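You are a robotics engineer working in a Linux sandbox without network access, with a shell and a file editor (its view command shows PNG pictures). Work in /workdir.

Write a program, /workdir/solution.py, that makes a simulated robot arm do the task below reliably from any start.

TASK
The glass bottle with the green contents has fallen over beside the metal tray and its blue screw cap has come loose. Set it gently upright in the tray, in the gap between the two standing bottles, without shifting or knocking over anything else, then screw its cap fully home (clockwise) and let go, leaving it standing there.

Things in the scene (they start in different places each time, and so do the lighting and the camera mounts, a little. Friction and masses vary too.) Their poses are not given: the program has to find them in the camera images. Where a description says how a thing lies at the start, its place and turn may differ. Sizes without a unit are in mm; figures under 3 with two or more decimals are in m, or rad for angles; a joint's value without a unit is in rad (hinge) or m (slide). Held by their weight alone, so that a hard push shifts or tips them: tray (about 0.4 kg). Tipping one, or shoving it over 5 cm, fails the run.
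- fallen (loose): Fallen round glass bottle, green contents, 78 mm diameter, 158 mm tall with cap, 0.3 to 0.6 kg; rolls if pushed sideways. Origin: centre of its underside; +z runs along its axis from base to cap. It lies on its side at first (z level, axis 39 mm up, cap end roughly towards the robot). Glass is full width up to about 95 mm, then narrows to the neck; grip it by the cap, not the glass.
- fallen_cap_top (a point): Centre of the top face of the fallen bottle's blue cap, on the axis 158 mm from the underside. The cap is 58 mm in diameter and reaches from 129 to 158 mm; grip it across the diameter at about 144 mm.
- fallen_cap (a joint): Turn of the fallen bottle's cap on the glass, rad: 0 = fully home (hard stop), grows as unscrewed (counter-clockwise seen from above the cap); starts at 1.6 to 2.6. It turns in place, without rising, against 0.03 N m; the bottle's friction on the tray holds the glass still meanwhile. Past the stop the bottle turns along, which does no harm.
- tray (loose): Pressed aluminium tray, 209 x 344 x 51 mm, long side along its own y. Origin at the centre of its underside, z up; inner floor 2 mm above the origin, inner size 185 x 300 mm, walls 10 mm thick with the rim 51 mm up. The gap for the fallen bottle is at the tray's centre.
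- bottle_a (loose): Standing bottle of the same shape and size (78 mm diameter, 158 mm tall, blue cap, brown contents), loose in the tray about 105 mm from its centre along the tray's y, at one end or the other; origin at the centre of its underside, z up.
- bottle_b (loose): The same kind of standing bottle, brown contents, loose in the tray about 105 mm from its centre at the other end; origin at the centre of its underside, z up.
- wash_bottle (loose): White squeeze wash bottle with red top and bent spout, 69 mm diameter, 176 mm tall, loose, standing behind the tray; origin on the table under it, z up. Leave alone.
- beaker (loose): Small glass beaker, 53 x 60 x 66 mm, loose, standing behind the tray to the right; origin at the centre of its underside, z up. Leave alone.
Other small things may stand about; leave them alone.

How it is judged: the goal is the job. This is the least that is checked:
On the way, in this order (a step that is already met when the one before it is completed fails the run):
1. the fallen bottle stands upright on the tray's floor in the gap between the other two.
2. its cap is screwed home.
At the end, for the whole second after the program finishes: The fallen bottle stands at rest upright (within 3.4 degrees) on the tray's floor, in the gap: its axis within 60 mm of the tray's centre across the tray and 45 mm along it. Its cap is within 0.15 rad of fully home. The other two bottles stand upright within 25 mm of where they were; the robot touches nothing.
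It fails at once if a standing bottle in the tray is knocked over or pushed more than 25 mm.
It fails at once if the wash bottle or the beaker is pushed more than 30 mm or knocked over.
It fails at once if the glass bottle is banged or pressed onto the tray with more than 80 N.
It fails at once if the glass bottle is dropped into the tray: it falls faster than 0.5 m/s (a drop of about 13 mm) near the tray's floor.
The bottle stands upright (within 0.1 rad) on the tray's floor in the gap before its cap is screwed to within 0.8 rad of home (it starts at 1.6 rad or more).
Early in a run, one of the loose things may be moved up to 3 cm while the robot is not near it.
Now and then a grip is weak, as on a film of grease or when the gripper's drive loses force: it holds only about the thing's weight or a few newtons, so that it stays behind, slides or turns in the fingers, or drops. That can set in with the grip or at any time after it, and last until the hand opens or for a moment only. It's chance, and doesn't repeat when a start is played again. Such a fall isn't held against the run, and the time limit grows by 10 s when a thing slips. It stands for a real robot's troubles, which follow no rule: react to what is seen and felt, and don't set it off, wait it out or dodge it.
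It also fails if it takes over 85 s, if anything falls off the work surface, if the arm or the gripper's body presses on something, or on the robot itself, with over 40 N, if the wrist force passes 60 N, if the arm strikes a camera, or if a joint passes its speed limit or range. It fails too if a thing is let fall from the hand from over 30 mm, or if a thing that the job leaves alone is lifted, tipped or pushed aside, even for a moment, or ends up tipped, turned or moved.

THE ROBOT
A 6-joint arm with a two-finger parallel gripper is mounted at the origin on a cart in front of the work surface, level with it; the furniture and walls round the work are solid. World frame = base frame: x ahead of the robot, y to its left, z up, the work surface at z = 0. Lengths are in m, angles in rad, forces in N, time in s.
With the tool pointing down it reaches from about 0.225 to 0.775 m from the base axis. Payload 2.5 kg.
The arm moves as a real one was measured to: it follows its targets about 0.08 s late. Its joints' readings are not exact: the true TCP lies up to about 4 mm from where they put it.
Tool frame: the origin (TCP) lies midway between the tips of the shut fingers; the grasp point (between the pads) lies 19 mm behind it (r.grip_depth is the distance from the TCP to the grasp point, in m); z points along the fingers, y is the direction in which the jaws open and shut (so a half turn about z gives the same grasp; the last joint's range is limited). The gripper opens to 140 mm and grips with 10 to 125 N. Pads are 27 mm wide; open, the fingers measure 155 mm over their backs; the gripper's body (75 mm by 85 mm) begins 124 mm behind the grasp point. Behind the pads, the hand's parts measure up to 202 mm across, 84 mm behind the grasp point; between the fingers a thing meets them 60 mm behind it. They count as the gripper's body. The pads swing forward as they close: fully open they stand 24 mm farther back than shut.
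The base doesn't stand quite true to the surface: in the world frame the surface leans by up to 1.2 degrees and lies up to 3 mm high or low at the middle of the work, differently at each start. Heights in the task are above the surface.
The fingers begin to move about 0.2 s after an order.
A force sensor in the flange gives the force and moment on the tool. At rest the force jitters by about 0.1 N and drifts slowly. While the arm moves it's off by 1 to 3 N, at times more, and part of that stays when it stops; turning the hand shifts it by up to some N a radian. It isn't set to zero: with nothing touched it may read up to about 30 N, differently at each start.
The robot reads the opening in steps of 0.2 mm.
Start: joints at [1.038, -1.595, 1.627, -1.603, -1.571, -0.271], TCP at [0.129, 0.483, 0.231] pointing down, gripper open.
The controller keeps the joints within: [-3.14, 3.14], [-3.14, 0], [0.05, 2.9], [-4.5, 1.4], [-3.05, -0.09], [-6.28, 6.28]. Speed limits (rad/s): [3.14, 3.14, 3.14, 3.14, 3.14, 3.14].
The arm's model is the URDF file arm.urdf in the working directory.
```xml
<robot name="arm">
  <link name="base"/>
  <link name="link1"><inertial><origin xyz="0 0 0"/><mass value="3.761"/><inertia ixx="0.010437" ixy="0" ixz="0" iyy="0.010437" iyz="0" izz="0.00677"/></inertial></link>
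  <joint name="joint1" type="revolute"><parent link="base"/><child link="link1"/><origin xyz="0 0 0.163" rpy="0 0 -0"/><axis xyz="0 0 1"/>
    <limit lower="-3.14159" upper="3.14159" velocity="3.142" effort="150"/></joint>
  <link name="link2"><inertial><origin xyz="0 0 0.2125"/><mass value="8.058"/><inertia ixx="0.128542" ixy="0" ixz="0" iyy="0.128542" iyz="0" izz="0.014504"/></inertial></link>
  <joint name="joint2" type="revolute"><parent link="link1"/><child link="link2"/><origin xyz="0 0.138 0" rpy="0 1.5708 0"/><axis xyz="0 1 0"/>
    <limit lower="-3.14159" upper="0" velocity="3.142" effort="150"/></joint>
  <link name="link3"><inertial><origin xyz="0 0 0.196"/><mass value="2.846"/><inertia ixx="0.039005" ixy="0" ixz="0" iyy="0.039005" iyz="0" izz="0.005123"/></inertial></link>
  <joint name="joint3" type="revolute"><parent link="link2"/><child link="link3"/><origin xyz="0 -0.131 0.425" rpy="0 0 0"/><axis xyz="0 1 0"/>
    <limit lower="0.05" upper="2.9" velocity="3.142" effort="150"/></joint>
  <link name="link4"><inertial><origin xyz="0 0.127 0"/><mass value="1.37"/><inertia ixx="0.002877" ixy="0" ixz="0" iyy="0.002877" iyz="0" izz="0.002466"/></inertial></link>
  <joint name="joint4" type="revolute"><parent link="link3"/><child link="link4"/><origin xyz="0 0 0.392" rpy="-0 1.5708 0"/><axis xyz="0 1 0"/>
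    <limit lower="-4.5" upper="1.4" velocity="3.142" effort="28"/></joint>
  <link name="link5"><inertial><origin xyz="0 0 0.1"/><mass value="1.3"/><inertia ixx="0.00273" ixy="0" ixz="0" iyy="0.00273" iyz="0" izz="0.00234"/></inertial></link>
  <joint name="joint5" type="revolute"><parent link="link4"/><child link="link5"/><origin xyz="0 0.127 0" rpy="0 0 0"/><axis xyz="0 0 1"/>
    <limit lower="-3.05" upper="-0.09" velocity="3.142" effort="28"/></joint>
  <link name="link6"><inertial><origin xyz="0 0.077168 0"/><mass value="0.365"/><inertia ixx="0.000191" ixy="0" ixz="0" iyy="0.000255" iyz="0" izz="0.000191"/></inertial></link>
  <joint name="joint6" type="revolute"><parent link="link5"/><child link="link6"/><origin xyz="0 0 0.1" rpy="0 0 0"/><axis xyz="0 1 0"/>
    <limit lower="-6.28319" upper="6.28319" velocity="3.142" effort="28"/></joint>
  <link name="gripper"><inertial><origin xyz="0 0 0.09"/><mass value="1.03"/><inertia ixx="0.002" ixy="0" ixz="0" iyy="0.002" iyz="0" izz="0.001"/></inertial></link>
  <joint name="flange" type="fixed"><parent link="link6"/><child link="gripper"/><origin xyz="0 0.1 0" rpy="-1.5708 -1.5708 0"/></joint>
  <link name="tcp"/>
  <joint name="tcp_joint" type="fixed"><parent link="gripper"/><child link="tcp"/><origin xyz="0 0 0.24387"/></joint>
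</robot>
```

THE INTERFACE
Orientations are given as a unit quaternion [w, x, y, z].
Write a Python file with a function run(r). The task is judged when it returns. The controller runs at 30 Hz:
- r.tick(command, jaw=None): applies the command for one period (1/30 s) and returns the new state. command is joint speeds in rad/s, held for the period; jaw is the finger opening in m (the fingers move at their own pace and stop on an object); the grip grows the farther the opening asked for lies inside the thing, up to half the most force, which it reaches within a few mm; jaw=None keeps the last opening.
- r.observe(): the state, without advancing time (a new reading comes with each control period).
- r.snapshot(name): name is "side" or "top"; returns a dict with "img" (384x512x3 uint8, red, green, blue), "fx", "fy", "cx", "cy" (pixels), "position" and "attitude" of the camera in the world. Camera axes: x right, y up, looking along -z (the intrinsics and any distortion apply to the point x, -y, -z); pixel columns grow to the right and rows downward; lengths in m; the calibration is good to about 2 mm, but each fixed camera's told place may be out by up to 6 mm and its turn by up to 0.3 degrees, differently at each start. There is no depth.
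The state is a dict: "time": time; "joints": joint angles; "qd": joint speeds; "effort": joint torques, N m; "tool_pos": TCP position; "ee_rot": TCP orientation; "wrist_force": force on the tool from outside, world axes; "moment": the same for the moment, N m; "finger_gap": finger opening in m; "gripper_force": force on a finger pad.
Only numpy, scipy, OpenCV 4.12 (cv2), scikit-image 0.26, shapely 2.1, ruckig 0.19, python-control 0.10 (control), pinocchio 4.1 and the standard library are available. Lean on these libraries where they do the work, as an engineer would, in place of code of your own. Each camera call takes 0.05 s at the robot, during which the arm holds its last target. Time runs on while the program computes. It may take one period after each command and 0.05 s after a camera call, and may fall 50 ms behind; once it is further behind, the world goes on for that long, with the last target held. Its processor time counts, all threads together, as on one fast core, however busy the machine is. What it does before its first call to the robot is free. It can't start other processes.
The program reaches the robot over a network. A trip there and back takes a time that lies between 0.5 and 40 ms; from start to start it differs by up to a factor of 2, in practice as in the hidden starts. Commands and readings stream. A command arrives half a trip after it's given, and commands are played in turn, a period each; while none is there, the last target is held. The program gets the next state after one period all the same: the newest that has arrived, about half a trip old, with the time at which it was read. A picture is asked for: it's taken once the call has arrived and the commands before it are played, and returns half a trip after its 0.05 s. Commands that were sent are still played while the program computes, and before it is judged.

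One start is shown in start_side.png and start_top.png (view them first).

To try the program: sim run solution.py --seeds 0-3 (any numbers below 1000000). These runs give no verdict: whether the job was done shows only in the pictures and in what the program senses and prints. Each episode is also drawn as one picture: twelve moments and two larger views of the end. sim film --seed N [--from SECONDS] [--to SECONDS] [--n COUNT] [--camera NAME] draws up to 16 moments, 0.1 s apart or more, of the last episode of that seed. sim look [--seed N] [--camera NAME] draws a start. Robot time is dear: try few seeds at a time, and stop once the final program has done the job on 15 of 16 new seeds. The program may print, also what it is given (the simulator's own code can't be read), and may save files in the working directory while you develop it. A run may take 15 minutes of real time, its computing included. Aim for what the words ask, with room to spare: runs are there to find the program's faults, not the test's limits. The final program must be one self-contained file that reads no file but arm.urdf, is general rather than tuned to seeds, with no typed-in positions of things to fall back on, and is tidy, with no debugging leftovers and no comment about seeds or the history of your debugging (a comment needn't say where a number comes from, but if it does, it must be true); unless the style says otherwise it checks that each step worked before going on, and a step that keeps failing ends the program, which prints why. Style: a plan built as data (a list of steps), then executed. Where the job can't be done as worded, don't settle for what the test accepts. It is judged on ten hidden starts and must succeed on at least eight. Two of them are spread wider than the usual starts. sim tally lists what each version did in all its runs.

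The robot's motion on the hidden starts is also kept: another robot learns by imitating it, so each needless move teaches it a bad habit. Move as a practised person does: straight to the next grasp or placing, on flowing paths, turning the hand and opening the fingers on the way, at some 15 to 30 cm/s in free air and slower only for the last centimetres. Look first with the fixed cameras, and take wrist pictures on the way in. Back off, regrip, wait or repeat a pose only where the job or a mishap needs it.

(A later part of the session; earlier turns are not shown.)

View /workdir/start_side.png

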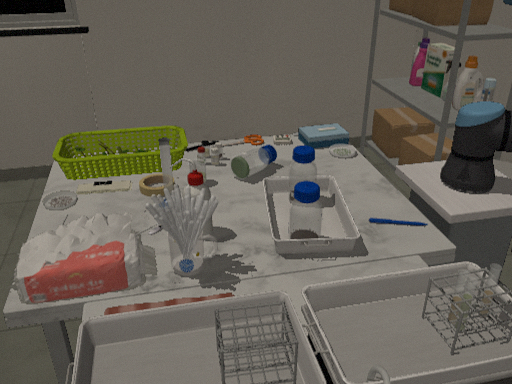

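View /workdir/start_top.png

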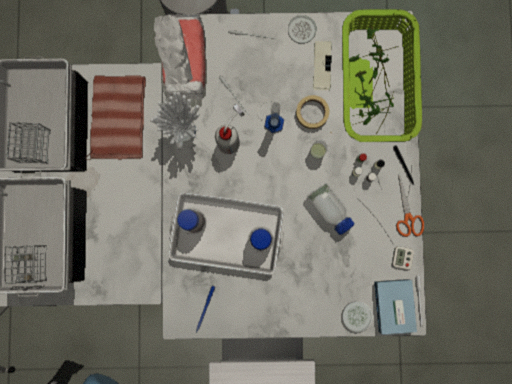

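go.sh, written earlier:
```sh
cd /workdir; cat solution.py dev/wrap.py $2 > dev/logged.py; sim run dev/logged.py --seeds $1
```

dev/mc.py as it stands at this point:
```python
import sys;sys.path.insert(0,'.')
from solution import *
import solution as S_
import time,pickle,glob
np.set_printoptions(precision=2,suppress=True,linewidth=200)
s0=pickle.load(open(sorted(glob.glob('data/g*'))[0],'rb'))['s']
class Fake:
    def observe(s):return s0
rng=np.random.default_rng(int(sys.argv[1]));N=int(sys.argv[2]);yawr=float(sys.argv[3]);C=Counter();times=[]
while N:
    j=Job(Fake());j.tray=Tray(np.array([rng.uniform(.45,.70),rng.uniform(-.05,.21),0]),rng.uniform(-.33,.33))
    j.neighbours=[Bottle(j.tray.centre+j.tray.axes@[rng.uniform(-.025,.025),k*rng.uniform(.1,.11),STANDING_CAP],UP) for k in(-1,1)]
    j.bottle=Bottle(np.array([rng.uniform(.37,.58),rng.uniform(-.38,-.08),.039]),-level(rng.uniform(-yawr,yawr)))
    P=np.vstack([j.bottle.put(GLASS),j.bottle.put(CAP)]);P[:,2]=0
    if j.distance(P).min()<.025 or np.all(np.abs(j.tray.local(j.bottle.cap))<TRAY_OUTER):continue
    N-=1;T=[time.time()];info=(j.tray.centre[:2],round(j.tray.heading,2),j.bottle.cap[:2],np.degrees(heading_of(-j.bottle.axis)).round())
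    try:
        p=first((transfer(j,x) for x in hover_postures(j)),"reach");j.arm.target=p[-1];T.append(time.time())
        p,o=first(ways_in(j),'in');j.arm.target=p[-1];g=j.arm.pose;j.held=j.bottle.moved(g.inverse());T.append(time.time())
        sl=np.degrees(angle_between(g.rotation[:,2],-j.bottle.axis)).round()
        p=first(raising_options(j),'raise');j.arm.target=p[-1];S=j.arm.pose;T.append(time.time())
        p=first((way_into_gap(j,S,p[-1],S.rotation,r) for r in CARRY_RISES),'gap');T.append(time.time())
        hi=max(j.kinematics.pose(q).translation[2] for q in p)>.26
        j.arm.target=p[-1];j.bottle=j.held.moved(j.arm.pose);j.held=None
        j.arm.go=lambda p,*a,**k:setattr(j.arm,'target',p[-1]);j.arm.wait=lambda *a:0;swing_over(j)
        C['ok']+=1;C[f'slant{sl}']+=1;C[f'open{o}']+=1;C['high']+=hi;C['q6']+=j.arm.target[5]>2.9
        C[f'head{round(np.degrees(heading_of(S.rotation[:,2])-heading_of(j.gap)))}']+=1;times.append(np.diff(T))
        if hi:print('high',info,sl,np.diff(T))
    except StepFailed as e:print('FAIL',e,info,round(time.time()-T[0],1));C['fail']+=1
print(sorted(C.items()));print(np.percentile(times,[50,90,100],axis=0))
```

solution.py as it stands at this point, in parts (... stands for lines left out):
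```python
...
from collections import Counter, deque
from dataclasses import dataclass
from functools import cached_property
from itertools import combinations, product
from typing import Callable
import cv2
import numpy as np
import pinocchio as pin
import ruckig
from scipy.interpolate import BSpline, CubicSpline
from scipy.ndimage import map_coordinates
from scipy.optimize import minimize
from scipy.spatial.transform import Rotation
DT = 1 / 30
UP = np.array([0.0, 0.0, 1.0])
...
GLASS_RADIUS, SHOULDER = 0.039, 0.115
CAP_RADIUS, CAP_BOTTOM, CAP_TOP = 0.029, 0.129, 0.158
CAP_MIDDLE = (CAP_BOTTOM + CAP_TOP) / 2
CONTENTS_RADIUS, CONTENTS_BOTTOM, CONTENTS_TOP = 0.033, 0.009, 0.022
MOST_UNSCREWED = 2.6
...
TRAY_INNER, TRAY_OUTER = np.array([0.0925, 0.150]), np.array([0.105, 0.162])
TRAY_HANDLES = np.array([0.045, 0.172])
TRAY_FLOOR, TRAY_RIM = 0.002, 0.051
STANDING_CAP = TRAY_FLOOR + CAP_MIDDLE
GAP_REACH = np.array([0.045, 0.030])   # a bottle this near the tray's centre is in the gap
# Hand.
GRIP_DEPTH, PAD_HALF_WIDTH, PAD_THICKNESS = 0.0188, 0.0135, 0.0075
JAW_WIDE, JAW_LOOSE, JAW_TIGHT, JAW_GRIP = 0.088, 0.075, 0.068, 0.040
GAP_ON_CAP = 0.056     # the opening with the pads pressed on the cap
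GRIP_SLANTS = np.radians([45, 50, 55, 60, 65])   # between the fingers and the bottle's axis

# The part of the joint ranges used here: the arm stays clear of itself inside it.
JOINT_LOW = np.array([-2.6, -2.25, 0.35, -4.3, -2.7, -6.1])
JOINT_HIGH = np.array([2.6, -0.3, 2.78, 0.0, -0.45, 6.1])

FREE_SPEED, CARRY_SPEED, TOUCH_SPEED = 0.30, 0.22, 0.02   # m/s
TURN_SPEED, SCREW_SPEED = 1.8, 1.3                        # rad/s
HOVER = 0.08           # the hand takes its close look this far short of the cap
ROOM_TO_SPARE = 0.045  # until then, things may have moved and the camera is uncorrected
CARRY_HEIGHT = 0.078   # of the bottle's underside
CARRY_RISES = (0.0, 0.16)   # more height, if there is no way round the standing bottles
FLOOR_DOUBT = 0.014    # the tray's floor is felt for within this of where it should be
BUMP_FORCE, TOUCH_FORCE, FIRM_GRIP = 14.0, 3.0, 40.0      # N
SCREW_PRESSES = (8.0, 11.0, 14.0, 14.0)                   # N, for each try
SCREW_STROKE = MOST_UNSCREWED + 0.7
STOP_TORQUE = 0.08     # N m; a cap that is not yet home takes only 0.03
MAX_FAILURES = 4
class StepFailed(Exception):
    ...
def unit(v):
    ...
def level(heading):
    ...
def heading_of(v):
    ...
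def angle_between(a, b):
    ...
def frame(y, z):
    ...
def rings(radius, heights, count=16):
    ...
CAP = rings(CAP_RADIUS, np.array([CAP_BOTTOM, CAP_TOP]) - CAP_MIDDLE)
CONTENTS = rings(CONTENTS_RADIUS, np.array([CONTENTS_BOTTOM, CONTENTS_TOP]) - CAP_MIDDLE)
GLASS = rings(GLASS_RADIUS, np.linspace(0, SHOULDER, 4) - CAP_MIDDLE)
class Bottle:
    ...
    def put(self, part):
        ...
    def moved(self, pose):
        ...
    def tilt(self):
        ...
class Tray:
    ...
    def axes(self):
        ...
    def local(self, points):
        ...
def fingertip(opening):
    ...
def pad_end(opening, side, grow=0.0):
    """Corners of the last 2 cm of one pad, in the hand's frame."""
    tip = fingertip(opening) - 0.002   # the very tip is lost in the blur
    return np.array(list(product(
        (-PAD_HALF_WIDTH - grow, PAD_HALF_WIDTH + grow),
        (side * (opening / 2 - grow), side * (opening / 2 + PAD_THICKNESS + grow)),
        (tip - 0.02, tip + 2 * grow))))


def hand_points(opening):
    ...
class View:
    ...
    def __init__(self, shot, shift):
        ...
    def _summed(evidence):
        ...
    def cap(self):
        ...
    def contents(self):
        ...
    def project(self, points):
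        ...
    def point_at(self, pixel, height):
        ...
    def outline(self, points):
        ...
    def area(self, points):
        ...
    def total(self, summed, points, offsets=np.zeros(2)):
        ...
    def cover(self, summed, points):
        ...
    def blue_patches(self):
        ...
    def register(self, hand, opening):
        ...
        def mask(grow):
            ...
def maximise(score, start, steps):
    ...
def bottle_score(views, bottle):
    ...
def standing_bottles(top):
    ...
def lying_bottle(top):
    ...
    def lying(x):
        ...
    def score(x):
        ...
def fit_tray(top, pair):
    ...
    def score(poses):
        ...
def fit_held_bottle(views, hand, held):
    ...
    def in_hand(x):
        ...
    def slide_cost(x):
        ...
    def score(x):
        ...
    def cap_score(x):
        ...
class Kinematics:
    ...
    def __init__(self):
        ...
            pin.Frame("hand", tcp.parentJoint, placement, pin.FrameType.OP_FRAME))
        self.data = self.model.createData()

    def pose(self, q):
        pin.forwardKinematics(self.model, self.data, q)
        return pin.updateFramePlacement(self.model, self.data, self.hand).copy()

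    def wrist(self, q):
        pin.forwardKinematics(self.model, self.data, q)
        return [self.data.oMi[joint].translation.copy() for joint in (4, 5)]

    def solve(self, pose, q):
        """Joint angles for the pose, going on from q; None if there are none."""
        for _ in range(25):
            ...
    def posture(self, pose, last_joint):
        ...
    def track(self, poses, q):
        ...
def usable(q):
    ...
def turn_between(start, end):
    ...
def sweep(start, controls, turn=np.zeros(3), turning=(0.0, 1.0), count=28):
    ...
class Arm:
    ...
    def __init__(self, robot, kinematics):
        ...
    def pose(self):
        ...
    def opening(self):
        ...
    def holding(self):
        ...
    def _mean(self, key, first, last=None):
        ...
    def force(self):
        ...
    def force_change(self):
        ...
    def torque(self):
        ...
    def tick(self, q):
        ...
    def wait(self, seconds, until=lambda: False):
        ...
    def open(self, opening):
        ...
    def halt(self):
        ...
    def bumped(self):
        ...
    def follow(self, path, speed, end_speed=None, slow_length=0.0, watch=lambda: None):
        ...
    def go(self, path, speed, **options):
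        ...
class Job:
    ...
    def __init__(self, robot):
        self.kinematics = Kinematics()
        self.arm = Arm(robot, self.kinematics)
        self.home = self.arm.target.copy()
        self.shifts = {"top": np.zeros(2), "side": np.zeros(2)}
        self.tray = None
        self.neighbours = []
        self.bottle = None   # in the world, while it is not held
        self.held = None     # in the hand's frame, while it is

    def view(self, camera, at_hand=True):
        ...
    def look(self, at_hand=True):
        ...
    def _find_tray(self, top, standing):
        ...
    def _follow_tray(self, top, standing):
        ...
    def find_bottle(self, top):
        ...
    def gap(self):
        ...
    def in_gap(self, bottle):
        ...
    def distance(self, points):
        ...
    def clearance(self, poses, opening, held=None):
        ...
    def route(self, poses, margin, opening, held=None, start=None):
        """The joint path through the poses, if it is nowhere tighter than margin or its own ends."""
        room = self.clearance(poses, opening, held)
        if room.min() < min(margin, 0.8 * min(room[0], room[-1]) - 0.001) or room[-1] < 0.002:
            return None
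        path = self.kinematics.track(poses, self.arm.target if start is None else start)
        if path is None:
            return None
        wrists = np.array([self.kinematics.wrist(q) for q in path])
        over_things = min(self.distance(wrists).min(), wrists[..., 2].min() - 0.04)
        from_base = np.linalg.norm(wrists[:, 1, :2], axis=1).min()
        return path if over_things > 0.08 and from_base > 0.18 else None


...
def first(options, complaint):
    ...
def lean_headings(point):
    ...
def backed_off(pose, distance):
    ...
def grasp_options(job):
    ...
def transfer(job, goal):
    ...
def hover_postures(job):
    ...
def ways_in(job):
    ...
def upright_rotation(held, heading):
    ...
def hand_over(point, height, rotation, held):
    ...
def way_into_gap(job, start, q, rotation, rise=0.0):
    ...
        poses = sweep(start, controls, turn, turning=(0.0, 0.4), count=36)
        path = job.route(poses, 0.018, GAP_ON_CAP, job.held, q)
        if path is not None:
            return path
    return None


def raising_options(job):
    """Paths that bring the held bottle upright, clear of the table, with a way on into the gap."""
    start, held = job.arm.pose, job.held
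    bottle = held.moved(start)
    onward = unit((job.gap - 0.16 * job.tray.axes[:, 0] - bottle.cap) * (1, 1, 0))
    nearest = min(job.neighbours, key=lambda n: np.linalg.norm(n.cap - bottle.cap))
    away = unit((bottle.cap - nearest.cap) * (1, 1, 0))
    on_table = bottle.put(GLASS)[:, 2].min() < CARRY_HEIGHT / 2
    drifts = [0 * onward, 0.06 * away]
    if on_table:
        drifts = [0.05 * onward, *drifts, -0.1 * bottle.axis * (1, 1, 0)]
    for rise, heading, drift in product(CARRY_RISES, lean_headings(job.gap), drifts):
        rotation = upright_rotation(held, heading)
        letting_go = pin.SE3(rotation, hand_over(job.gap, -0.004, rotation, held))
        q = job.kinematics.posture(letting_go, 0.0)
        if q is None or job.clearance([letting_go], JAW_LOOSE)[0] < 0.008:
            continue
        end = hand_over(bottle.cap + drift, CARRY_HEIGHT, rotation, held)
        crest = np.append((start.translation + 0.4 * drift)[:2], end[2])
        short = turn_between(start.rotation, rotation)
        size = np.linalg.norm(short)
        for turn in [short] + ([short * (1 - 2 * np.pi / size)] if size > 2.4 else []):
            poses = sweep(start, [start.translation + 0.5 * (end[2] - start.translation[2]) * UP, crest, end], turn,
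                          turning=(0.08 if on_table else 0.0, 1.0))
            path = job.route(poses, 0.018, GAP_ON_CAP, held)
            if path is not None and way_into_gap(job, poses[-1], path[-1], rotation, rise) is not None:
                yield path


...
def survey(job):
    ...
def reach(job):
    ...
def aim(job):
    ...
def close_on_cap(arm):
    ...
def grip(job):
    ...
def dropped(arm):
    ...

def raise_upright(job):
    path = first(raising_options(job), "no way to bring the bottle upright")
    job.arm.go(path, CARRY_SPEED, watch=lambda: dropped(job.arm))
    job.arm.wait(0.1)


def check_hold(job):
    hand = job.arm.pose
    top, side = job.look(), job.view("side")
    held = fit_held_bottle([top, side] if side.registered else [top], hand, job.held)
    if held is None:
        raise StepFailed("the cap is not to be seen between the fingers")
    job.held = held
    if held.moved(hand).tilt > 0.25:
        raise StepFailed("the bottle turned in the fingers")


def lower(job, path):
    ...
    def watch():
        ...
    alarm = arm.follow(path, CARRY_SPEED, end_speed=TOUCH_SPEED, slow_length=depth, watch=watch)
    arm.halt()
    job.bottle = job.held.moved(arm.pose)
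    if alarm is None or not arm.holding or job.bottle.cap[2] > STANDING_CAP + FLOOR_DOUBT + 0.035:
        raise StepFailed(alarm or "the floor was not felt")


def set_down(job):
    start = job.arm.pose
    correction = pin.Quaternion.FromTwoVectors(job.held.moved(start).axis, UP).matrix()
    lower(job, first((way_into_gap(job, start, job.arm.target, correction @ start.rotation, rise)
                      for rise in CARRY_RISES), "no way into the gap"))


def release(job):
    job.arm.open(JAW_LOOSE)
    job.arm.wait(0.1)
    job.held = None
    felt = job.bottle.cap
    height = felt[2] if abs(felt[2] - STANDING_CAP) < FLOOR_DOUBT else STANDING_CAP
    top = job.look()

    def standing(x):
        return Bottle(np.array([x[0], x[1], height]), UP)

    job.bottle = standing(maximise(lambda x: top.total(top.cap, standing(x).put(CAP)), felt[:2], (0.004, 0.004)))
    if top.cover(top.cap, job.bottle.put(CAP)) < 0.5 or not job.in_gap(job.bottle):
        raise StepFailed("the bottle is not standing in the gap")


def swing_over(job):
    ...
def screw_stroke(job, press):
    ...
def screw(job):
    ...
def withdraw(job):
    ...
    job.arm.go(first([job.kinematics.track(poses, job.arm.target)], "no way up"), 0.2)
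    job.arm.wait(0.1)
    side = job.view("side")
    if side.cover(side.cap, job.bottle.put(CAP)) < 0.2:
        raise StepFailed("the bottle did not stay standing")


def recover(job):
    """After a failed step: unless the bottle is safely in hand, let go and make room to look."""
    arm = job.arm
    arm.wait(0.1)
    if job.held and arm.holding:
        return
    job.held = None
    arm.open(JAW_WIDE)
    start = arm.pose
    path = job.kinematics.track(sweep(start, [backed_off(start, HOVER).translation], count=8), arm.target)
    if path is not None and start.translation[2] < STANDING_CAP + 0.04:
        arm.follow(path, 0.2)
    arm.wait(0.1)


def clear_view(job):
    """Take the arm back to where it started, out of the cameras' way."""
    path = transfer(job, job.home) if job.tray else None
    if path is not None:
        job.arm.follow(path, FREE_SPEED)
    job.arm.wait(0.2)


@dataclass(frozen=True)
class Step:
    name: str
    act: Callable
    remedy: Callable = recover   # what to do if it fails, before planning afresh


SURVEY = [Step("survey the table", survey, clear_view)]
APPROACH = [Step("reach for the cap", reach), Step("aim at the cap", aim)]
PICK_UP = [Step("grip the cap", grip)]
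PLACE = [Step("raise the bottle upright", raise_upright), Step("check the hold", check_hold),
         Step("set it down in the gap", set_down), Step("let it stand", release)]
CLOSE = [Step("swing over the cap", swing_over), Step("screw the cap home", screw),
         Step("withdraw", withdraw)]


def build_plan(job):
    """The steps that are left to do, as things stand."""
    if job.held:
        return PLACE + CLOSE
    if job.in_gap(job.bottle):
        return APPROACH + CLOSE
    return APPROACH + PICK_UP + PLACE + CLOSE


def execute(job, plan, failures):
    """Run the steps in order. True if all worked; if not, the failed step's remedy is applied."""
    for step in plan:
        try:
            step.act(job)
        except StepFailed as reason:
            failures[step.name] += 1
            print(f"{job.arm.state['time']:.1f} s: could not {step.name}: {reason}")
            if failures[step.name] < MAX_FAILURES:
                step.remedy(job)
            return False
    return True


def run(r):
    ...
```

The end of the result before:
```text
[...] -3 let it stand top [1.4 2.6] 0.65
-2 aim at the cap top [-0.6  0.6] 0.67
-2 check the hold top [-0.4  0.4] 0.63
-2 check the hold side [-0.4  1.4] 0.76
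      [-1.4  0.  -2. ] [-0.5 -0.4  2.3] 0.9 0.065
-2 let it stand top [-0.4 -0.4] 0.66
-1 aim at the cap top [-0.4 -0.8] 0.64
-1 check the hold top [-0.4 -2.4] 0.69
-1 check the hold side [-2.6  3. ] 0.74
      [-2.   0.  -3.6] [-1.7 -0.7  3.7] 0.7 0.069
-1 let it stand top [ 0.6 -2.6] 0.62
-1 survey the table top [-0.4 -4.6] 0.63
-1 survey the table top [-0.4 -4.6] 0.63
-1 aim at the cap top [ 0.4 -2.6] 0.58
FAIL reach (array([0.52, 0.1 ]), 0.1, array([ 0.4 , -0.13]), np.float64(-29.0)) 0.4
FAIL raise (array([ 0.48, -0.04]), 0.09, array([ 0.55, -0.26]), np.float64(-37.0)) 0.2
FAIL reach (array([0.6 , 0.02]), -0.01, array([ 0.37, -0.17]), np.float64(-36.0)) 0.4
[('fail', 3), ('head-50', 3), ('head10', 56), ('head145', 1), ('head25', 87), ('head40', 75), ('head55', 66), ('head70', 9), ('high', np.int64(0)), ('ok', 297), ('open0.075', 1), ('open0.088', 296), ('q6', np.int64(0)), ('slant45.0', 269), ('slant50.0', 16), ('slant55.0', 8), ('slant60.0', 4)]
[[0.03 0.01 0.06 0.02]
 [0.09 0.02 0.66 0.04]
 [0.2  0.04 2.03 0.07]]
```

```bash
cd /workdir; sed -i 's/fingertip(opening) - 0.002 /fingertip(opening) - 0.001 /' solution.py; cat > dev/dbg.py <<'E'
exec(open('dev/mc.py').read().split('rng=')[0])
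import inspect
def mk(tc,th,cap,h):
    j=Job(Fake());j.tray=Tray(np.array([*tc,0]),th)
    j.neighbours=[Bottle(j.tray.centre+j.tray.axes@[0,k*.105,STANDING_CAP],UP) for k in(-1,1)]
    j.bottle=Bottle(np.array([*cap,.039]),-level(np.radians(h)));o=j.route
    def route(poses,m,op,held=None,start=None):
        r=o(poses,m,op,held,start);room=j.clearance(poses,op,held)
        if r is None:
            q=j.arm.target if start is None else start;why='wrist'
            for i,p in enumerate(poses):
                n=j.kinematics.solve(p,q)
                if n is None or not usable(n) or np.abs(n-q).max()>.6:why=(i,n);break
                q=n
            print('  ',inspect.stack()[1].function,np.array([room[0],room.min(),room[-1]])*100,room.argmin(),why)
        else:print('  ',inspect.stack()[1].function,'ok')
        return r
    j.route=route
    try:
        p=first((transfer(j,x) for x in hover_postures(j)),"reach");j.arm.target=p[-1]
        p,_=first(ways_in(j),'in');j.arm.target=p[-1];g=j.arm.pose;j.held=j.bottle.moved(g.inverse());print(p[-1])
        p=first(raising_options(j),'raise')
    except StepFailed as e:print('FAIL',e)
for a in eval(sys.argv[1]):print(a);mk(*a)
E
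python dev/dbg.py "[((.52,.1),.1,(.4,-.13),-29),((.48,-.04),.09,(.55,-.26),-37),((.484,.062),-.2,(.42,-.257),-15),((.57,.04),-.19,(.414,-.264),22)]" | cut -c1-150 | head -150
```

```text
((0.52, 0.1), 0.1, (0.4, -0.13), -29)
   transfer [24.71  4.89  5.51] 23 wrist
   transfer [24.71  5.51  5.51] 32 wrist
   transfer [24.71  5.51  5.51] 32 wrist
   transfer [24.71  5.51  5.51] 32 wrist
   transfer [24.71  5.51  5.51] 32 wrist
   transfer ok
   ways_in [6.05 1.5  1.5 ] 15 wrist
   ways_in ok
[-0.73 -1.84  2.71 -2.96 -1.46 -0.2 ]
   raising_options [2.63 2.54 2.73] 23 (23, array([-1.52, -2.25,  2.38, -1.21, -0.67,  0.83]))
   raising_options [2.63 0.   2.73] 12 (10, array([-0.64, -2.09,  2.81, -3.15, -1.56, -0.92]))
   raising_options ok
   way_into_gap [3.87 0.   2.59] 6 (2, array([-1.44, -2.27,  2.44, -1.36, -0.57,  1.13]))
   way_into_gap [3.87 2.59 2.59] 18 (2, array([-1.5 , -2.25,  2.42, -1.27, -0.59,  1.02]))
   way_into_gap [3.87 1.92 2.59] 11 (6, array([-1.42, -2.27,  2.45, -1.4 , -0.56,  1.16]))
   way_into_gap [3.87 2.51 2.59] 19 (2, array([-1.54, -2.26,  2.41, -1.19, -0.61,  0.96]))
   way_into_gap [3.87 2.51 2.59] 19 (5, array([-1.51, -2.25,  2.41, -1.25, -0.6 ,  1.01]))
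   way_into_gap [3.87 2.42 2.59] 20 (2, array([-1.61, -2.28,  2.4 , -1.09, -0.65,  0.87]))
   way_into_gap [3.87 2.42 2.59] 20 (5, array([-1.63, -2.28,  2.39, -1.06, -0.66,  0.83]))
   raising_options [2.63 0.29 3.87] 13 (10, array([-0.67, -2.09,  2.81, -3.15, -1.53, -0.94]))
   raising_options ok
   way_into_gap [9.08 0.   2.59] 9 (3, array([-1.55, -2.28,  2.41, -1.17, -0.62,  0.95]))
   way_into_gap [9.08 2.59 2.59] 18 (3, array([-1.57, -2.27,  2.4 , -1.15, -0.63,  0.92]))
   way_into_gap [9.08 1.91 2.59] 11 (6, array([-1.45, -2.26,  2.44, -1.35, -0.57,  1.12]))
   way_into_gap [9.08 2.51 2.59] 19 (3, array([-1.63, -2.28,  2.39, -1.06, -0.66,  0.84]))
   way_into_gap [9.08 2.51 2.59] 19 (6, array([-1.53, -2.29,  2.42, -1.19, -0.61,  0.98]))
   way_into_gap [9.08 2.42 2.59] 20 (3, array([-1.72, -2.3 ,  2.38, -0.95, -0.72,  0.72]))
   way_into_gap [9.08 2.42 2.59] 20 (5, array([-1.67, -2.26,  2.38, -1.03, -0.68,  0.79]))
   raising_options [2.63 1.47 9.08] 13 (10, array([-0.73, -2.15,  2.83, -3.11, -1.48, -0.98]))
   raising_options ok
   way_into_gap [6.94 0.   2.59] 5 wrist
   way_into_gap [6.94 2.5  2.59] 8 (5, array([-1.35, -2.32,  2.49, -1.5 , -0.54,  1.29]))
   way_into_gap [6.94 1.91 2.59] 11 (7, array([-1.37, -2.3 ,  2.47, -1.47, -0.55,  1.25]))
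   way_into_gap [6.94 2.51 2.59] 19 (4, array([-1.41, -2.27,  2.45, -1.42, -0.56,  1.18]))
   way_into_gap [6.94 2.51 2.59] 19 (6, array([-1.46, -2.26,  2.43, -1.34, -0.58,  1.1 ]))
   way_into_gap [6.94 2.42 2.59] 20 (4, array([-1.52, -2.31,  2.43, -1.2 , -0.6 ,  1.  ]))
   way_into_gap [6.94 2.42 2.59] 20 (6, array([-1.59, -2.3 ,  2.41, -1.11, -0.64,  0.89]))
   raising_options [2.63 0.   6.94] 14 (10, array([-0.65, -2.  ,  2.78, -3.21, -1.54, -0.93]))
   raising_options [2.63 2.51 2.75] 24 (16, array([-1.28, -2.26,  2.43, -1.76, -0.86,  0.64]))
   raising_options [2.63 0.   2.75] 13 (12, array([-0.59, -2.12,  2.81, -3.17, -1.61, -1.25]))
   raising_options [2.63 2.63 3.96] 0 (19, array([-1.44, -2.28,  2.44, -1.59, -0.71,  0.84]))
   raising_options [2.63 0.3  3.96] 13 (12, array([-0.64, -2.12,  2.81, -3.17, -1.56, -1.29]))
   raising_options [2.63 2.63 9.01] 0 (19, array([-1.56, -2.26,  2.4 , -1.44, -0.74,  0.67]))
   raising_options [2.63 1.51 9.01] 13 (11, array([-0.67, -2.15,  2.78, -3.05, -1.57, -1.11]))
   raising_options ok
   way_into_gap [7.01 0.   2.7 ] 5 wrist
   way_into_gap [7.01 2.52 2.7 ] 8 (2, array([-1.31, -2.25,  2.61, -2.2 , -0.55,  1.89]))
   way_into_gap [7.01 1.89 2.7 ] 12 (4, array([-1.38, -2.33,  2.6 , -1.99, -0.53,  1.75]))
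   way_into_gap [7.01 2.51 2.7 ] 19 (2, array([-1.35, -2.3 ,  2.6 , -2.07, -0.54,  1.8 ]))
   way_into_gap [7.01 2.51 2.7 ] 19 (3, array([-1.41, -2.29,  2.57, -1.94, -0.53,  1.68]))
   way_into_gap [7.01 2.42 2.7 ] 20 (2, array([-1.42, -2.37,  2.58, -1.87, -0.53,  1.67]))
   way_into_gap [7.01 2.42 2.7 ] 20 (3, array([-1.51, -2.36,  2.54, -1.69, -0.52,  1.49]))
   raising_options [2.63 0.   7.01] 14 (13, array([-0.69, -1.99,  2.81, -3.35, -1.49, -1.51]))
   raising_options ok
   way_into_gap [2.71 0.   2.47] 8 wrist
   way_into_gap ok
((0.48, -0.04), 0.09, (0.55, -0.26), -37)
   transfer [24.71  3.34  5.41] 23 wrist
   transfer ok
   ways_in ok
[-0.67 -1.34  2.16 -2.82 -1.56 -0.02]
   raising_options [1.19 0.73 0.73] 27 (21, array([-0.49, -0.42,  0.03, -0.31, -1.87, -0.17]))
   raising_options [1.19 1.19 3.11] 0 (19, array([-0.52, -0.54,  0.24, -0.54, -1.84, -0.17]))
   raising_options [1.19 1.19 7.82] 0 (18, array([-0.55, -0.56,  0.26, -0.64, -1.83, -0.19]))
   raising_options [1.19 1.19 9.69] 0 (17, array([-0.55, -0.61,  0.35, -0.76, -1.81, -0.17]))
   raising_options [1.19 0.73 0.73] 27 (21, array([-0.49, -0.42,  0.03, -0.31, -1.87, -0.17]))
   raising_options [1.19 1.19 3.11] 0 (19, array([-0.52, -0.54,  0.24, -0.54, -1.84, -0.17]))
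   raising_options [1.19 1.19 7.82] 0 (18, array([-0.55, -0.56,  0.26, -0.64, -1.83, -0.19]))
   raising_options [1.19 1.19 9.69] 0 (17, array([-0.55, -0.61,  0.35, -0.76, -1.81, -0.17]))
FAIL raise
((0.484, 0.062), -0.2, (0.42, -0.257), -15)
   transfer [24.71  0.    8.63] 15 wrist
   transfer [24.71  0.62  8.63] 17 wrist
   transfer [24.71  4.76  8.63] 17 (27, array([-1.42, -2.25,  2.55, -2.15, -0.86, -1.11]))
   transfer [24.71  8.63  8.63] 22 (25, array([-1.32, -2.26,  2.39, -1.98, -0.89, -1.08]))
   transfer [24.71  8.63  8.63] 32 (25, array([-1.32, -2.27,  2.29, -1.87, -0.89, -1.08]))
   transfer [24.71  0.    9.13] 11 wrist
   transfer [24.71  1.13  9.13] 17 wrist
   transfer ok
   ways_in ok
[-1.28 -1.54  2.74 -3.25 -0.92 -0.86]
   raising_options ok
   way_into_gap [7.5  0.   2.59] 4 wrist
   way_into_gap ok
((0.57, 0.04), -0.19, (0.414, -0.264), 22)
   transfer [24.71  0.43  8.63] 16 wrist
   transfer [24.71  1.58  8.63] 17 wrist
   transfer [24.71  4.41  8.63] 17 wrist
   transfer ok
   ways_in ok
[-1.39 -1.5   2.37 -2.24 -0.81 -1.85]
   raising_options ok
   way_into_gap [8.33 0.   2.44] 6 wrist
   way_into_gap ok
```

```bash
cd /workdir; cat > dev/dbg2.py <<'E'
exec(open('dev/mc.py').read().split('rng=')[0])
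j=Job(Fake());j.tray=Tray(np.array([.48,-.04,0]),.09)
j.neighbours=[Bottle(j.tray.centre+j.tray.axes@[0,k*.105,STANDING_CAP],UP) for k in(-1,1)]
held=Bottle(np.zeros(3),np.array([.707,0,-.707]))
S_.usable=lambda q:True
for h in lean_headings(j.gap):
    R=upright_rotation(held,h);P=pin.SE3(R,hand_over(j.gap,-.004,R,held));print(np.degrees(h).round(),j.kinematics.posture(P,0),j.clearance([P],JAW_LOOSE)*1000)
E
python dev/dbg2.py
```

```text
20.0 [-0.9  -1.97  2.55 -2.45 -0.83 -1.14] [15.51]
5.0 [-0.78 -2.    2.64 -2.78 -1.   -0.7 ] [21.29]
35.0 [-0.94 -1.87  2.41 -2.13 -0.79 -1.55] [4.37]
50.0 [-0.92 -1.73  2.24 -1.86 -0.81 -1.89] [4.42]
-10.0 [-0.56 -1.94  2.66 -3.03 -1.3  -0.28] [15.71]
65.0 [-0.87 -1.58  2.05 -1.64 -0.88 -2.16] [12.94]
-25.0 [-0.3  -1.83  2.61 -3.13 -1.66  0.09] [4.42]
85.0 [-0.78 -1.4   1.81 -1.41 -1.   -2.44] [35.35]
110.0 [-0.65 -1.2   1.53 -1.2  -1.18 -2.72] [32.33]
-55.0 [ 0.04 -1.62  2.37 -2.81 -2.21  0.83] [12.78]
140.0 [-0.47 -1.04  1.27 -1.03 -1.42 -2.99] [4.42]
175.0 [-0.27 -0.96  1.15 -0.98 -1.7   3.01] [21.79]
```

```bash
cd /workdir; python - <<'E'
s=open('solution.py').read()
def rep(a,b):
    global s
    assert a in s,a
    s=s.replace(a,b)
def between(a,b,new):
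    global s
    i=s.index(a);j=s.index(b,i);s=s[:i]+new+s[j:]
rep("[-2.6, -2.25,","[-2.6, -2.45,")
rep('''    def wrist(self, q):
''','''    def elbow_and_wrist(self, q):
''')
rep("for joint in (4, 5)]","for joint in (3, 4, 5)]")
between("        wrists = np.array(","# ------",'''        joints = np.array([self.kinematics.elbow_and_wrist(q) for q in path])
        clear_of_things = min(self.distance(joints).min(), joints[..., 2].min() - 0.04) > 0.08
        clear_of_base = np.linalg.norm(joints[:, 2, :2], axis=1).min() > 0.18
        over_cart = joints[:, 0, 0].min() > -0.18
        return path if clear_of_things and clear_of_base and over_cart else None


''')
between("def raising_options","# ------",'''def way_down(job, start, q, rotation):
    """Straight down, to stand the bottle where it hangs."""
    low = hand_over(job.held.moved(start).cap, FLOOR_DOUBT, rotation, job.held)
    poses = sweep(start, [low], turn_between(start.rotation, rotation), turning=(0.0, 0.7), count=12)
    return job.route(poses, 0.01, JAW_WIDE, job.held, q)


def room_in_gap(job, rotation):
    """Whether the hand, turned like this, can open between the standing bottles."""
    pose = pin.SE3(rotation, hand_over(job.gap, -0.004, rotation, job.held))
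    return job.clearance([pose], JAW_LOOSE)[0] > 0.007 and job.kinematics.posture(pose, 0.0) is not None


def raisings(job, rotation):
    """Paths that lift the held bottle clear of the table while the hand turns to this rotation."""
    start, held = job.arm.pose, job.held
    bottle = held.moved(start)
    on_table = bottle.put(GLASS)[:, 2].min() < CARRY_HEIGHT / 2
    nearest = min(job.neighbours, key=lambda n: np.linalg.norm(n.cap - bottle.cap))
    drifts = [np.zeros(3), 0.06 * unit((bottle.cap - nearest.cap) * (1, 1, 0))]
    if on_table:
        onward = unit((job.gap - 0.16 * job.tray.axes[:, 0] - bottle.cap) * (1, 1, 0))
        drifts = [0.05 * onward, *drifts, -0.1 * bottle.axis * (1, 1, 0)]
    short = turn_between(start.rotation, rotation)
    size = np.linalg.norm(short)
    turns = [short, short * (1 - 2 * np.pi / size)] if size > 2.7 else [short]
    for drift, turn in product(drifts, turns):
        end = hand_over(bottle.cap + drift, CARRY_HEIGHT, rotation, held)
        rise = (end[2] - start.translation[2]) * UP
        poses = sweep(start, [start.translation + rise / 2, start.translation + rise + 0.4 * drift, end],
                      turn, turning=(0.08 if on_table else 0.0, 1.0))
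        path = job.route(poses, 0.018, GAP_ON_CAP, held)
        if path is not None:
            yield path, poses[-1]


def raising_options(job):
    """Raisings from which the bottle can go on into the gap or, failing that, be stood on the table."""
    rotations = [upright_rotation(job.held, heading) for heading in lean_headings(job.gap)]
    for rise, rotation in product(CARRY_RISES, rotations):
        if room_in_gap(job, rotation):
            for path, end in raisings(job, rotation):
                if way_into_gap(job, end, path[-1], rotation, rise) is not None:
                    yield path
    for rotation in rotations:
        for path, end in raisings(job, rotation):
            if way_down(job, end, path[-1], rotation) is not None:
                yield path


''')
rep('''        self.held = None     # in the hand's frame, while it is
''','''        self.held = None     # in the hand's frame, while it is
        self.way_in = None   # the joint path that takes it into the gap
''')
between("def check_hold","def lower",'''def check_upright(job):
    hand = job.arm.pose
    top, side = job.look(), job.view("side")
    held = fit_held_bottle([top, side] if side.registered else [top], hand, job.held)
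    if held is None:
        raise StepFailed("the cap is not to be seen between the fingers")
    job.held = held
    if held.moved(hand).tilt > 0.25:
        raise StepFailed("the bottle turned in the fingers")


def levelled(job):
    """The hand's rotation, corrected for what tilt the bottle has left."""
    hand = job.arm.pose
    return pin.Quaternion.FromTwoVectors(job.held.moved(hand).axis, UP).matrix() @ hand.rotation


def check_grip(job):
    """The grip must be firm, and such that the hand fits into the gap."""
    arm, rotation = job.arm, levelled(job)
    if arm.state["gripper_force"] < FIRM_GRIP or abs(job.held.cap[0]) > PAD_HALF_WIDTH:
        raise StepFailed("the bottle is sliding in the fingers")
    ways = (way_into_gap(job, arm.pose, arm.target, rotation, rise) for rise in CARRY_RISES)
    job.way_in = first(ways, "there is no way into the gap with this grip")


''')
between("def set_down","def release",'''def set_down(job):
    lower(job, job.way_in)


def stand_on_table(job):
    lower(job, first([way_down(job, job.arm.pose, job.arm.target, levelled(job))], "no room below"))
    job.held = None


''')
between("def recover","def clear_view",'''def let_go(job):
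    """Unless the bottle is still in hand above the table, open the fingers and make room to look."""
    arm = job.arm
    arm.wait(0.1)
    if job.held and arm.holding:
        return
    job.held = None
    arm.open(max(arm.jaw, JAW_LOOSE))
    start = arm.pose
    if start.translation[2] < STANDING_CAP + 0.03:
        ways = (job.route(sweep(start, [start.translation + HOVER * back], count=8), 0.005, arm.jaw)
                for back in (-start.rotation[:, 2], UP))
        arm.go(first(ways, "no room to back off"), 0.2)
        arm.wait(0.1)


''')
between("def clear_view","def build_plan",'''def clear_view(job):
    """Take the arm back to where it started, out of the cameras' way."""
    if job.tray and np.abs(job.arm.target - job.home).max() > 0.01:
        job.arm.go(first([transfer(job, job.home)], "no way out of the cameras' view"), FREE_SPEED)
    job.arm.wait(0.2)


# ---------------------------------------------------------------- the plan

@dataclass(frozen=True)
class Step:
    name: str
    act: Callable
    remedy: tuple = ()   # steps to take if it fails, before planning afresh


BACK_OFF = (Step("back off", let_go),)
REGRIP = (Step("stand the bottle on the table", stand_on_table, BACK_OFF), *BACK_OFF)

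SURVEY = [Step("survey the table", survey, (Step("clear the view", clear_view),))]
APPROACH = [Step("reach for the cap", reach, BACK_OFF),
            Step("aim at the cap", aim)]
PICK_UP = [Step("grip the cap", grip, BACK_OFF)]
PLACE = [Step("raise the bottle", raise_upright, BACK_OFF),
         Step("see the bottle hang upright", check_upright, BACK_OFF),
         Step("go on with this grip", check_grip, REGRIP),
         Step("set the bottle down in the gap", set_down, BACK_OFF),
         Step("let the bottle stand", release, BACK_OFF)]
CLOSE = [Step("swing over the cap", swing_over, BACK_OFF),
         Step("screw the cap home", screw, BACK_OFF),
         Step("withdraw", withdraw)]


''')
rep("step.remedy(job)","execute(job, step.remedy, failures)")
rep("the failed step's remedy is applied","the failed step's remedy is run")
open('solution.py','w').write(s)
E
sed -i "s/check the hold/see the bottle hang upright/" dev/t5.py
sed -i "s/        p=first((way_into_gap(j,S,p\[-1\],S.rotation,r) for r in CARRY_RISES),'gap')/        p=first((way_into_gap(j,S,p[-1],S.rotation,r) for r in CARRY_RISES),'gap(regrip)')/" dev/mc.py
OMP_NUM_THREADS=1 python dev/mc.py 0 300 1.05; bash dev/go.sh 0-5
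```

```text
FAIL reach (array([0.52, 0.1 ]), 0.1, array([ 0.4 , -0.13]), np.float64(-29.0)) 0.5
FAIL reach (array([0.68, 0.17]), -0.27, array([ 0.41, -0.09]), np.float64(-35.0)) 0.7
FAIL gap(regrip) (array([ 0.48, -0.04]), 0.09, array([ 0.55, -0.26]), np.float64(-37.0)) 0.3
FAIL reach (array([0.6 , 0.02]), -0.01, array([ 0.37, -0.17]), np.float64(-36.0)) 0.3
[('fail', 4), ('head-50', 3), ('head10', 54), ('head145', 1), ('head25', 93), ('head40', 75), ('head55', 63), ('head70', 7), ('high', np.int64(0)), ('ok', 296), ('open0.075', 1), ('open0.088', 295), ('q6', np.int64(0)), ('slant45.0', 269), ('slant50.0', 16), ('slant55.0', 7), ('slant60.0', 4)]
[[0.03 0.01 0.05 0.03]
 [0.1  0.02 0.69 0.04]
 [0.23 0.04 2.35 0.08]]
seed 0: ran (17.97 s, 0.13 s of it while the program computed)
  peaks (forces smoothed over 0.04 s; joint_speed as a share of its limit): {'wrist_N': 12.97, 'joint_speed': 0.56}
  printed:
      0.0 survey the table   [ 0.4646 -0.245   0.039 ] 90.0 None gap 139.9 [0. 0.] [0. 0.]
      4.0 reach for the cap  [ 0.4646 -0.245   0.039 ] 90.0 None gap 88.0 [0. 0.] [0. 0.]
      4.0 aim at the cap     [ 0.4655 -0.2607  0.039 ] 90.0 None gap 88.0 [ 1.  -0.6] [0. 0.]
      5.6 grip the cap       [ 0.4655 -0.2607  0.039 ] 90.0 [0. 0. 0.] gap 55.1 [ 1.  -0.6] [0. 0.]
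      7.8 raise the bottle   [ 0.4529 -0.2123  0.2215] 0.0 [0. 0. 0.] gap 54.9 [ 1.  -0.6] [0. 0.]
      7.8 see the bottle han [ 0.4538 -0.2113  0.2205] 0.6 [-0.2371  0.      1.687 ] gap 54.9 [ 0.6 -1. ] [0.4 1.8]
      7.8 go on with this gr [ 0.4538 -0.2113  0.2205] 0.6 [-0.2371  0.      1.687 ] gap 54.9 [ 0.6 -1. ] [0.4 1.8]
     11.1 set the bottle dow [0.5213 0.0845 0.1473] 0.0 [-0.2371  0.      1.687 ] gap 55.1 [ 0.6 -1. ] [0.4 1.8]
     11.5 let the bottle sta [0.5209 0.081  0.1473] 0.0 None gap 75.0 [ 1.  -1.2] [0.4 1.8]
     12.6 swing over the cap [0.5209 0.081  0.1473] 0.0 None gap 75.0 [ 1.  -1.2] [0.4 1.8]
    DBG turned 2.658868890083468 sunk -0.00011922892775212891 drop 0.2540098980423113
     15.6 screw the cap home [0.5209 0.081  0.1473] 0.0 None gap 75.0 [ 1.  -1.2] [0.4 1.8]
     16.5 withdraw           [0.5209 0.081  0.1473] 0.0 None gap 75.0 [ 1.  -1.2] [-0.2  1.6]
    16.5 s: the bottle stands in the gap with its cap home
    data/r1799221777950265252.pkl
seed 1: ran (17.24 s, 0.17 s of it while the program computed)
  peaks (forces smoothed over 0.04 s; joint_speed as a share of its limit): {'wrist_N': 12.87, 'joint_speed': 0.55}
  printed:
      0.0 survey the table   [ 0.5168 -0.1728  0.039 ] 90.0 None gap 139.9 [0. 0.] [0. 0.]
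      3.8 reach for the cap  [ 0.5168 -0.1728  0.039 ] 90.0 None gap 88.0 [0. 0.] [0. 0.]
      3.8 aim at the cap     [ 0.5473 -0.1864  0.039 ] 90.0 None gap 88.0 [-1.6  2.2] [0. 0.]
      5.6 grip the cap       [ 0.5473 -0.1864  0.039 ] 90.0 [0. 0. 0.] gap 55.2 [-1.6  2.2] [0. 0.]
      7.6 raise the bottle   [ 0.53   -0.1395  0.2215] 0.0 [0. 0. 0.] gap 55.2 [-1.6  2.2] [0. 0.]
      7.6 see the bottle han [ 0.53   -0.1395  0.2239] 1.1 [-1.7002  0.     -1.7013] gap 55.2 [-2.   1.8] [ 0.  -0.8]
      7.6 go on with this gr [ 0.53   -0.1395  0.2239] 1.1 [-1.7002  0.     -1.7013] gap 55.2 [-2.   1.8] [ 0.  -0.8]
     10.4 set the bottle dow [0.6237 0.062  0.1434] 0.0 [-1.7002  0.     -1.7013] gap 55.2 [-2.   1.8] [ 0.  -0.8]
     10.8 let the bottle sta [0.6247 0.0628 0.1434] 0.0 None gap 75.0 [-1.4  1.4] [ 0.  -0.8]
     12.1 swing over the cap [0.6247 0.0628 0.1434] 0.0 None gap 75.0 [-1.4  1.4] [ 0.  -0.8]
    DBG turned 2.4422022234168006 sunk -5.918111148237256e-05 drop 0.2132644672731252
     14.9 screw the cap home [0.6247 0.0628 0.1434] 0.0 None gap 75.0 [-1.4  1.4] [ 0.  -0.8]
     15.8 withdraw           [0.6247 0.0628 0.1434] 0.0 None gap 75.0 [-1.4  1.4] [-0.6 -0.8]
    15.8 s: the bottle stands in the gap with its cap home
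    data/r1799221777822749341.pkl
seed 2: ran (18.67 s, 0.12 s of it while the program computed)
  peaks (forces smoothed over 0.04 s; joint_speed as a share of its limit): {'wrist_N': 10.07, 'joint_speed': 0.57}
  printed:
      0.0 survey the table   [ 0.4207 -0.2497  0.039 ] 90.0 None gap 139.9 [0. 0.] [0. 0.]
      4.0 reach for the cap  [ 0.4207 -0.2497  0.039 ] 90.0 None gap 88.0 [0. 0.] [0. 0.]
      4.0 aim at the cap     [ 0.4339 -0.237   0.039 ] 90.0 None gap 88.0 [ 0.8 -0.6] [0. 0.]
      5.7 grip the cap       [ 0.4339 -0.237   0.039 ] 90.0 [ 0.  0. -0.] gap 54.8 [ 0.8 -0.6] [0. 0.]
      8.1 raise the bottle   [ 0.4287 -0.1873  0.2215] 0.0 [ 0.  0. -0.] gap 54.6 [ 0.8 -0.6] [0. 0.]
      8.1 see the bottle han [ 0.4321 -0.183   0.2215] 0.2 [-3.9342  0.      3.9391] gap 54.6 [ 0.4 -1.8] [-2.   3.2]
      8.1 go on with this gr [ 0.4321 -0.183   0.2215] 0.2 [-3.9342  0.      3.9391] gap 54.6 [ 0.4 -1.8] [-2.   3.2]
     11.7 set the bottle dow [0.5477 0.112  0.1424] 0.0 [-3.9342  0.      3.9391] gap 54.8 [ 0.4 -1.8] [-2.   3.2]
     12.1 let the bottle sta [0.5462 0.1094 0.1424] 0.0 None gap 75.0 [-0.  -2.2] [-2.   3.2]
     13.2 swing over the cap [0.5462 0.1094 0.1424] 0.0 None gap 75.0 [-0.  -2.2] [-2.   3.2]
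    DBG turned 2.788868890083468 sunk -9.534445157042617e-06 drop 0.21764994658543674
     16.3 screw the cap home [0.5462 0.1094 0.1424] 0.0 None gap 75.0 [-0.  -2.2] [-2.   3.2]
     17.2 withdraw           [0.5462 0.1094 0.1424] 0.0 None gap 75.0 [-0.  -2.2] [-3.2  3.6]
    17.2 s: the bottle stands in the gap with its cap home
    data/r1799221782575380014.pkl
seed 3: ran (18.42 s, 0.14 s of it while the program computed)
  peaks (forces smoothed over 0.04 s; joint_speed as a share of its limit): {'wrist_N': 12.03, 'joint_speed': 0.51}
  printed:
      0.0 survey the table   [ 0.53   -0.2283  0.039 ] 90.0 None gap 139.9 [0. 0.] [0. 0.]
      4.0 reach for the cap  [ 0.53   -0.2283  0.039 ] 90.0 None gap 88.0 [0. 0.] [0. 0.]
      4.0 aim at the cap     [ 0.5521 -0.2313  0.039 ] 90.0 None gap 88.0 [2.6 0.8] [0. 0.]
      5.8 grip the cap       [ 0.5521 -0.2313  0.039 ] 90.0 [ 0. -0.  0.] gap 54.6 [2.6 0.8] [0. 0.]
      7.7 raise the bottle   [ 0.5277 -0.1877  0.2215] 0.0 [ 0. -0.  0.] gap 54.6 [2.6 0.8] [0. 0.]
      7.7 see the bottle han [ 0.5337 -0.1845  0.2244] 0.7 [-6.8668  0.      2.7314] gap 54.6 [3.2 0.2] [ 0.4 -2. ]
      7.7 go on with this gr [ 0.5337 -0.1845  0.2244] 0.7 [-6.8668  0.      2.7314] gap 54.6 [3.2 0.2] [ 0.4 -2. ]
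     10.9 set the bottle dow [0.5655 0.0344 0.1398] 0.1 [-6.8668  0.      2.7314] gap 54.6 [3.2 0.2] [ 0.4 -2. ]
     11.3 let the bottle sta [0.5651 0.037  0.1398] 0.0 None gap 75.0 [3.8 0.6] [ 0.4 -2. ]
     12.6 swing over the cap [0.5651 0.037  0.1398] 0.0 None gap 75.0 [3.8 0.6] [ 0.4 -2. ]
    DBG turned 3.3 sunk 3.4768124318921866e-05 drop 0.18109113307511196
     16.0 screw the cap home [0.5651 0.037  0.1398] 0.0 None gap 75.0 [3.8 0.6] [ 0.4 -2. ]
     17.0 withdraw           [0.5651 0.037  0.1398] 0.0 None gap 75.0 [3.8 0.6] [ 0.4 -2.6]
    17.0 s: the bottle stands in the gap with its cap home
    data/r1799221777062865039.pkl
seed 4: ran (18.31 s)
  peaks (forces smoothed over 0.04 s; joint_speed as a share of its limit): {'wrist_N': 10.77, 'joint_speed': 0.57}
  printed:
      0.0 survey the table   [ 0.4142 -0.2646  0.039 ] 90.0 None gap 139.9 [0. 0.] [0. 0.]
      4.0 reach for the cap  [ 0.4142 -0.2646  0.039 ] 90.0 None gap 88.0 [0. 0.] [0. 0.]
      4.0 aim at the cap     [ 0.4432 -0.2767  0.039 ] 90.0 None gap 88.0 [-0.4  3.6] [0. 0.]
      5.7 grip the cap       [ 0.4432 -0.2767  0.039 ] 90.0 [ 0.  0. -0.] gap 55.5 [-0.4  3.6] [0. 0.]
      8.1 raise the bottle   [ 0.4404 -0.2268  0.2215] 0.0 [ 0.  0. -0.] gap 55.4 [-0.4  3.6] [0. 0.]
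      8.1 see the bottle han [ 0.4371 -0.2276  0.2247] 0.7 [ 0.1138  0.     -4.6118] gap 55.4 [0.  3.4] [-1.6  1.2]
      8.1 go on with this gr [ 0.4371 -0.2276  0.2247] 0.7 [ 0.1138  0.     -4.6118] gap 55.4 [0.  3.4] [-1.6  1.2]
     11.0 set the bottle dow [0.581  0.0403 0.1501] 0.1 [ 0.1138  0.     -4.6118] gap 55.4 [0.  3.4] [-1.6  1.2]
     11.4 let the bottle sta [0.5818 0.0355 0.1501] 0.0 None gap 75.0 [0.4 2.4] [-1.6  1.2]
     12.7 swing over the cap [0.5818 0.0355 0.1501] 0.0 None gap 75.0 [0.4 2.4] [-1.6  1.2]
    DBG turned 2.962202223416802 sunk 1.005657390342643e-05 drop 0.16791813053960086
     15.9 screw the cap home [0.5818 0.0355 0.1501] 0.0 None gap 75.0 [0.4 2.4] [-1.6  1.2]
     16.9 withdraw           [0.5818 0.0355 0.1501] 0.0 None gap 75.0 [0.4 2.4] [-2.2  0.4]
    16.9 s: the bottle stands in the gap with its cap home
    data/r1799221836904200166.pkl
seed 5: ran (17.24 s, 0.1 s of it while the program computed)
  peaks (forces smoothed over 0.04 s; joint_speed as a share of its limit): {'wrist_N': 12.17, 'joint_speed': 0.53}
  printed:
      0.0 survey the table   [ 0.5013 -0.2151  0.039 ] 90.0 None gap 139.9 [0. 0.] [0. 0.]
      3.9 reach for the cap  [ 0.5013 -0.2151  0.039 ] 90.0 None gap 88.0 [0. 0.] [0. 0.]
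      3.9 aim at the cap     [ 0.5078 -0.2102  0.039 ] 90.0 None gap 88.0 [0.4 1.4] [0. 0.]
      5.5 grip the cap       [ 0.5078 -0.2102  0.039 ] 90.0 [0. 0. 0.] gap 54.8 [0.4 1.4] [0. 0.]
      7.5 raise the bottle   [ 0.5047 -0.1603  0.2215] 0.0 [0. 0. 0.] gap 54.8 [0.4 1.4] [0. 0.]
      7.5 see the bottle han [ 0.5099 -0.1549  0.2267] 0.8 [-9.039  0.     1.686] gap 54.8 [0.8 1. ] [-0.6  0.4]
      7.5 go on with this gr [ 0.5099 -0.1549  0.2267] 0.8 [-9.039  0.     1.686] gap 54.8 [0.8 1. ] [-0.6  0.4]
     10.5 set the bottle dow [0.6487 0.0698 0.1462] 0.0 [-9.039  0.     1.686] gap 54.8 [0.8 1. ] [-0.6  0.4]
     10.9 let the bottle sta [0.6466 0.0691 0.1462] 0.0 None gap 75.0 [2.  0.4] [-0.6  0.4]
     12.0 swing over the cap [0.6466 0.0691 0.1462] 0.0 None gap 75.0 [2.  0.4] [-0.6  0.4]
    DBG turned 2.485535556750134 sunk -0.00037003029376328825 drop 0.19071588496759784
     14.9 screw the cap home [0.6466 0.0691 0.1462] 0.0 None gap 75.0 [2.  0.4] [-0.6  0.4]
     15.8 withdraw           [0.6466 0.0691 0.1462] 0.0 None gap 75.0 [2.  0.4] [-0.8 -0.8]
    15.8 s: the bottle stands in the gap with its cap home
    data/r1799221831513552583.pkl
seed 0 drawn, picture: /workdir/pics/film_31_0.png
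seed 1 drawn, picture: /workdir/pics/film_31_1.png
seed 2 drawn, picture: /workdir/pics/film_31_2.png
seed 3 drawn, picture: /workdir/pics/film_31_3.png
seed 4 drawn, picture: /workdir/pics/film_31_4.png
seed 5 drawn, picture: /workdir/pics/film_31_5.png
6 run
```

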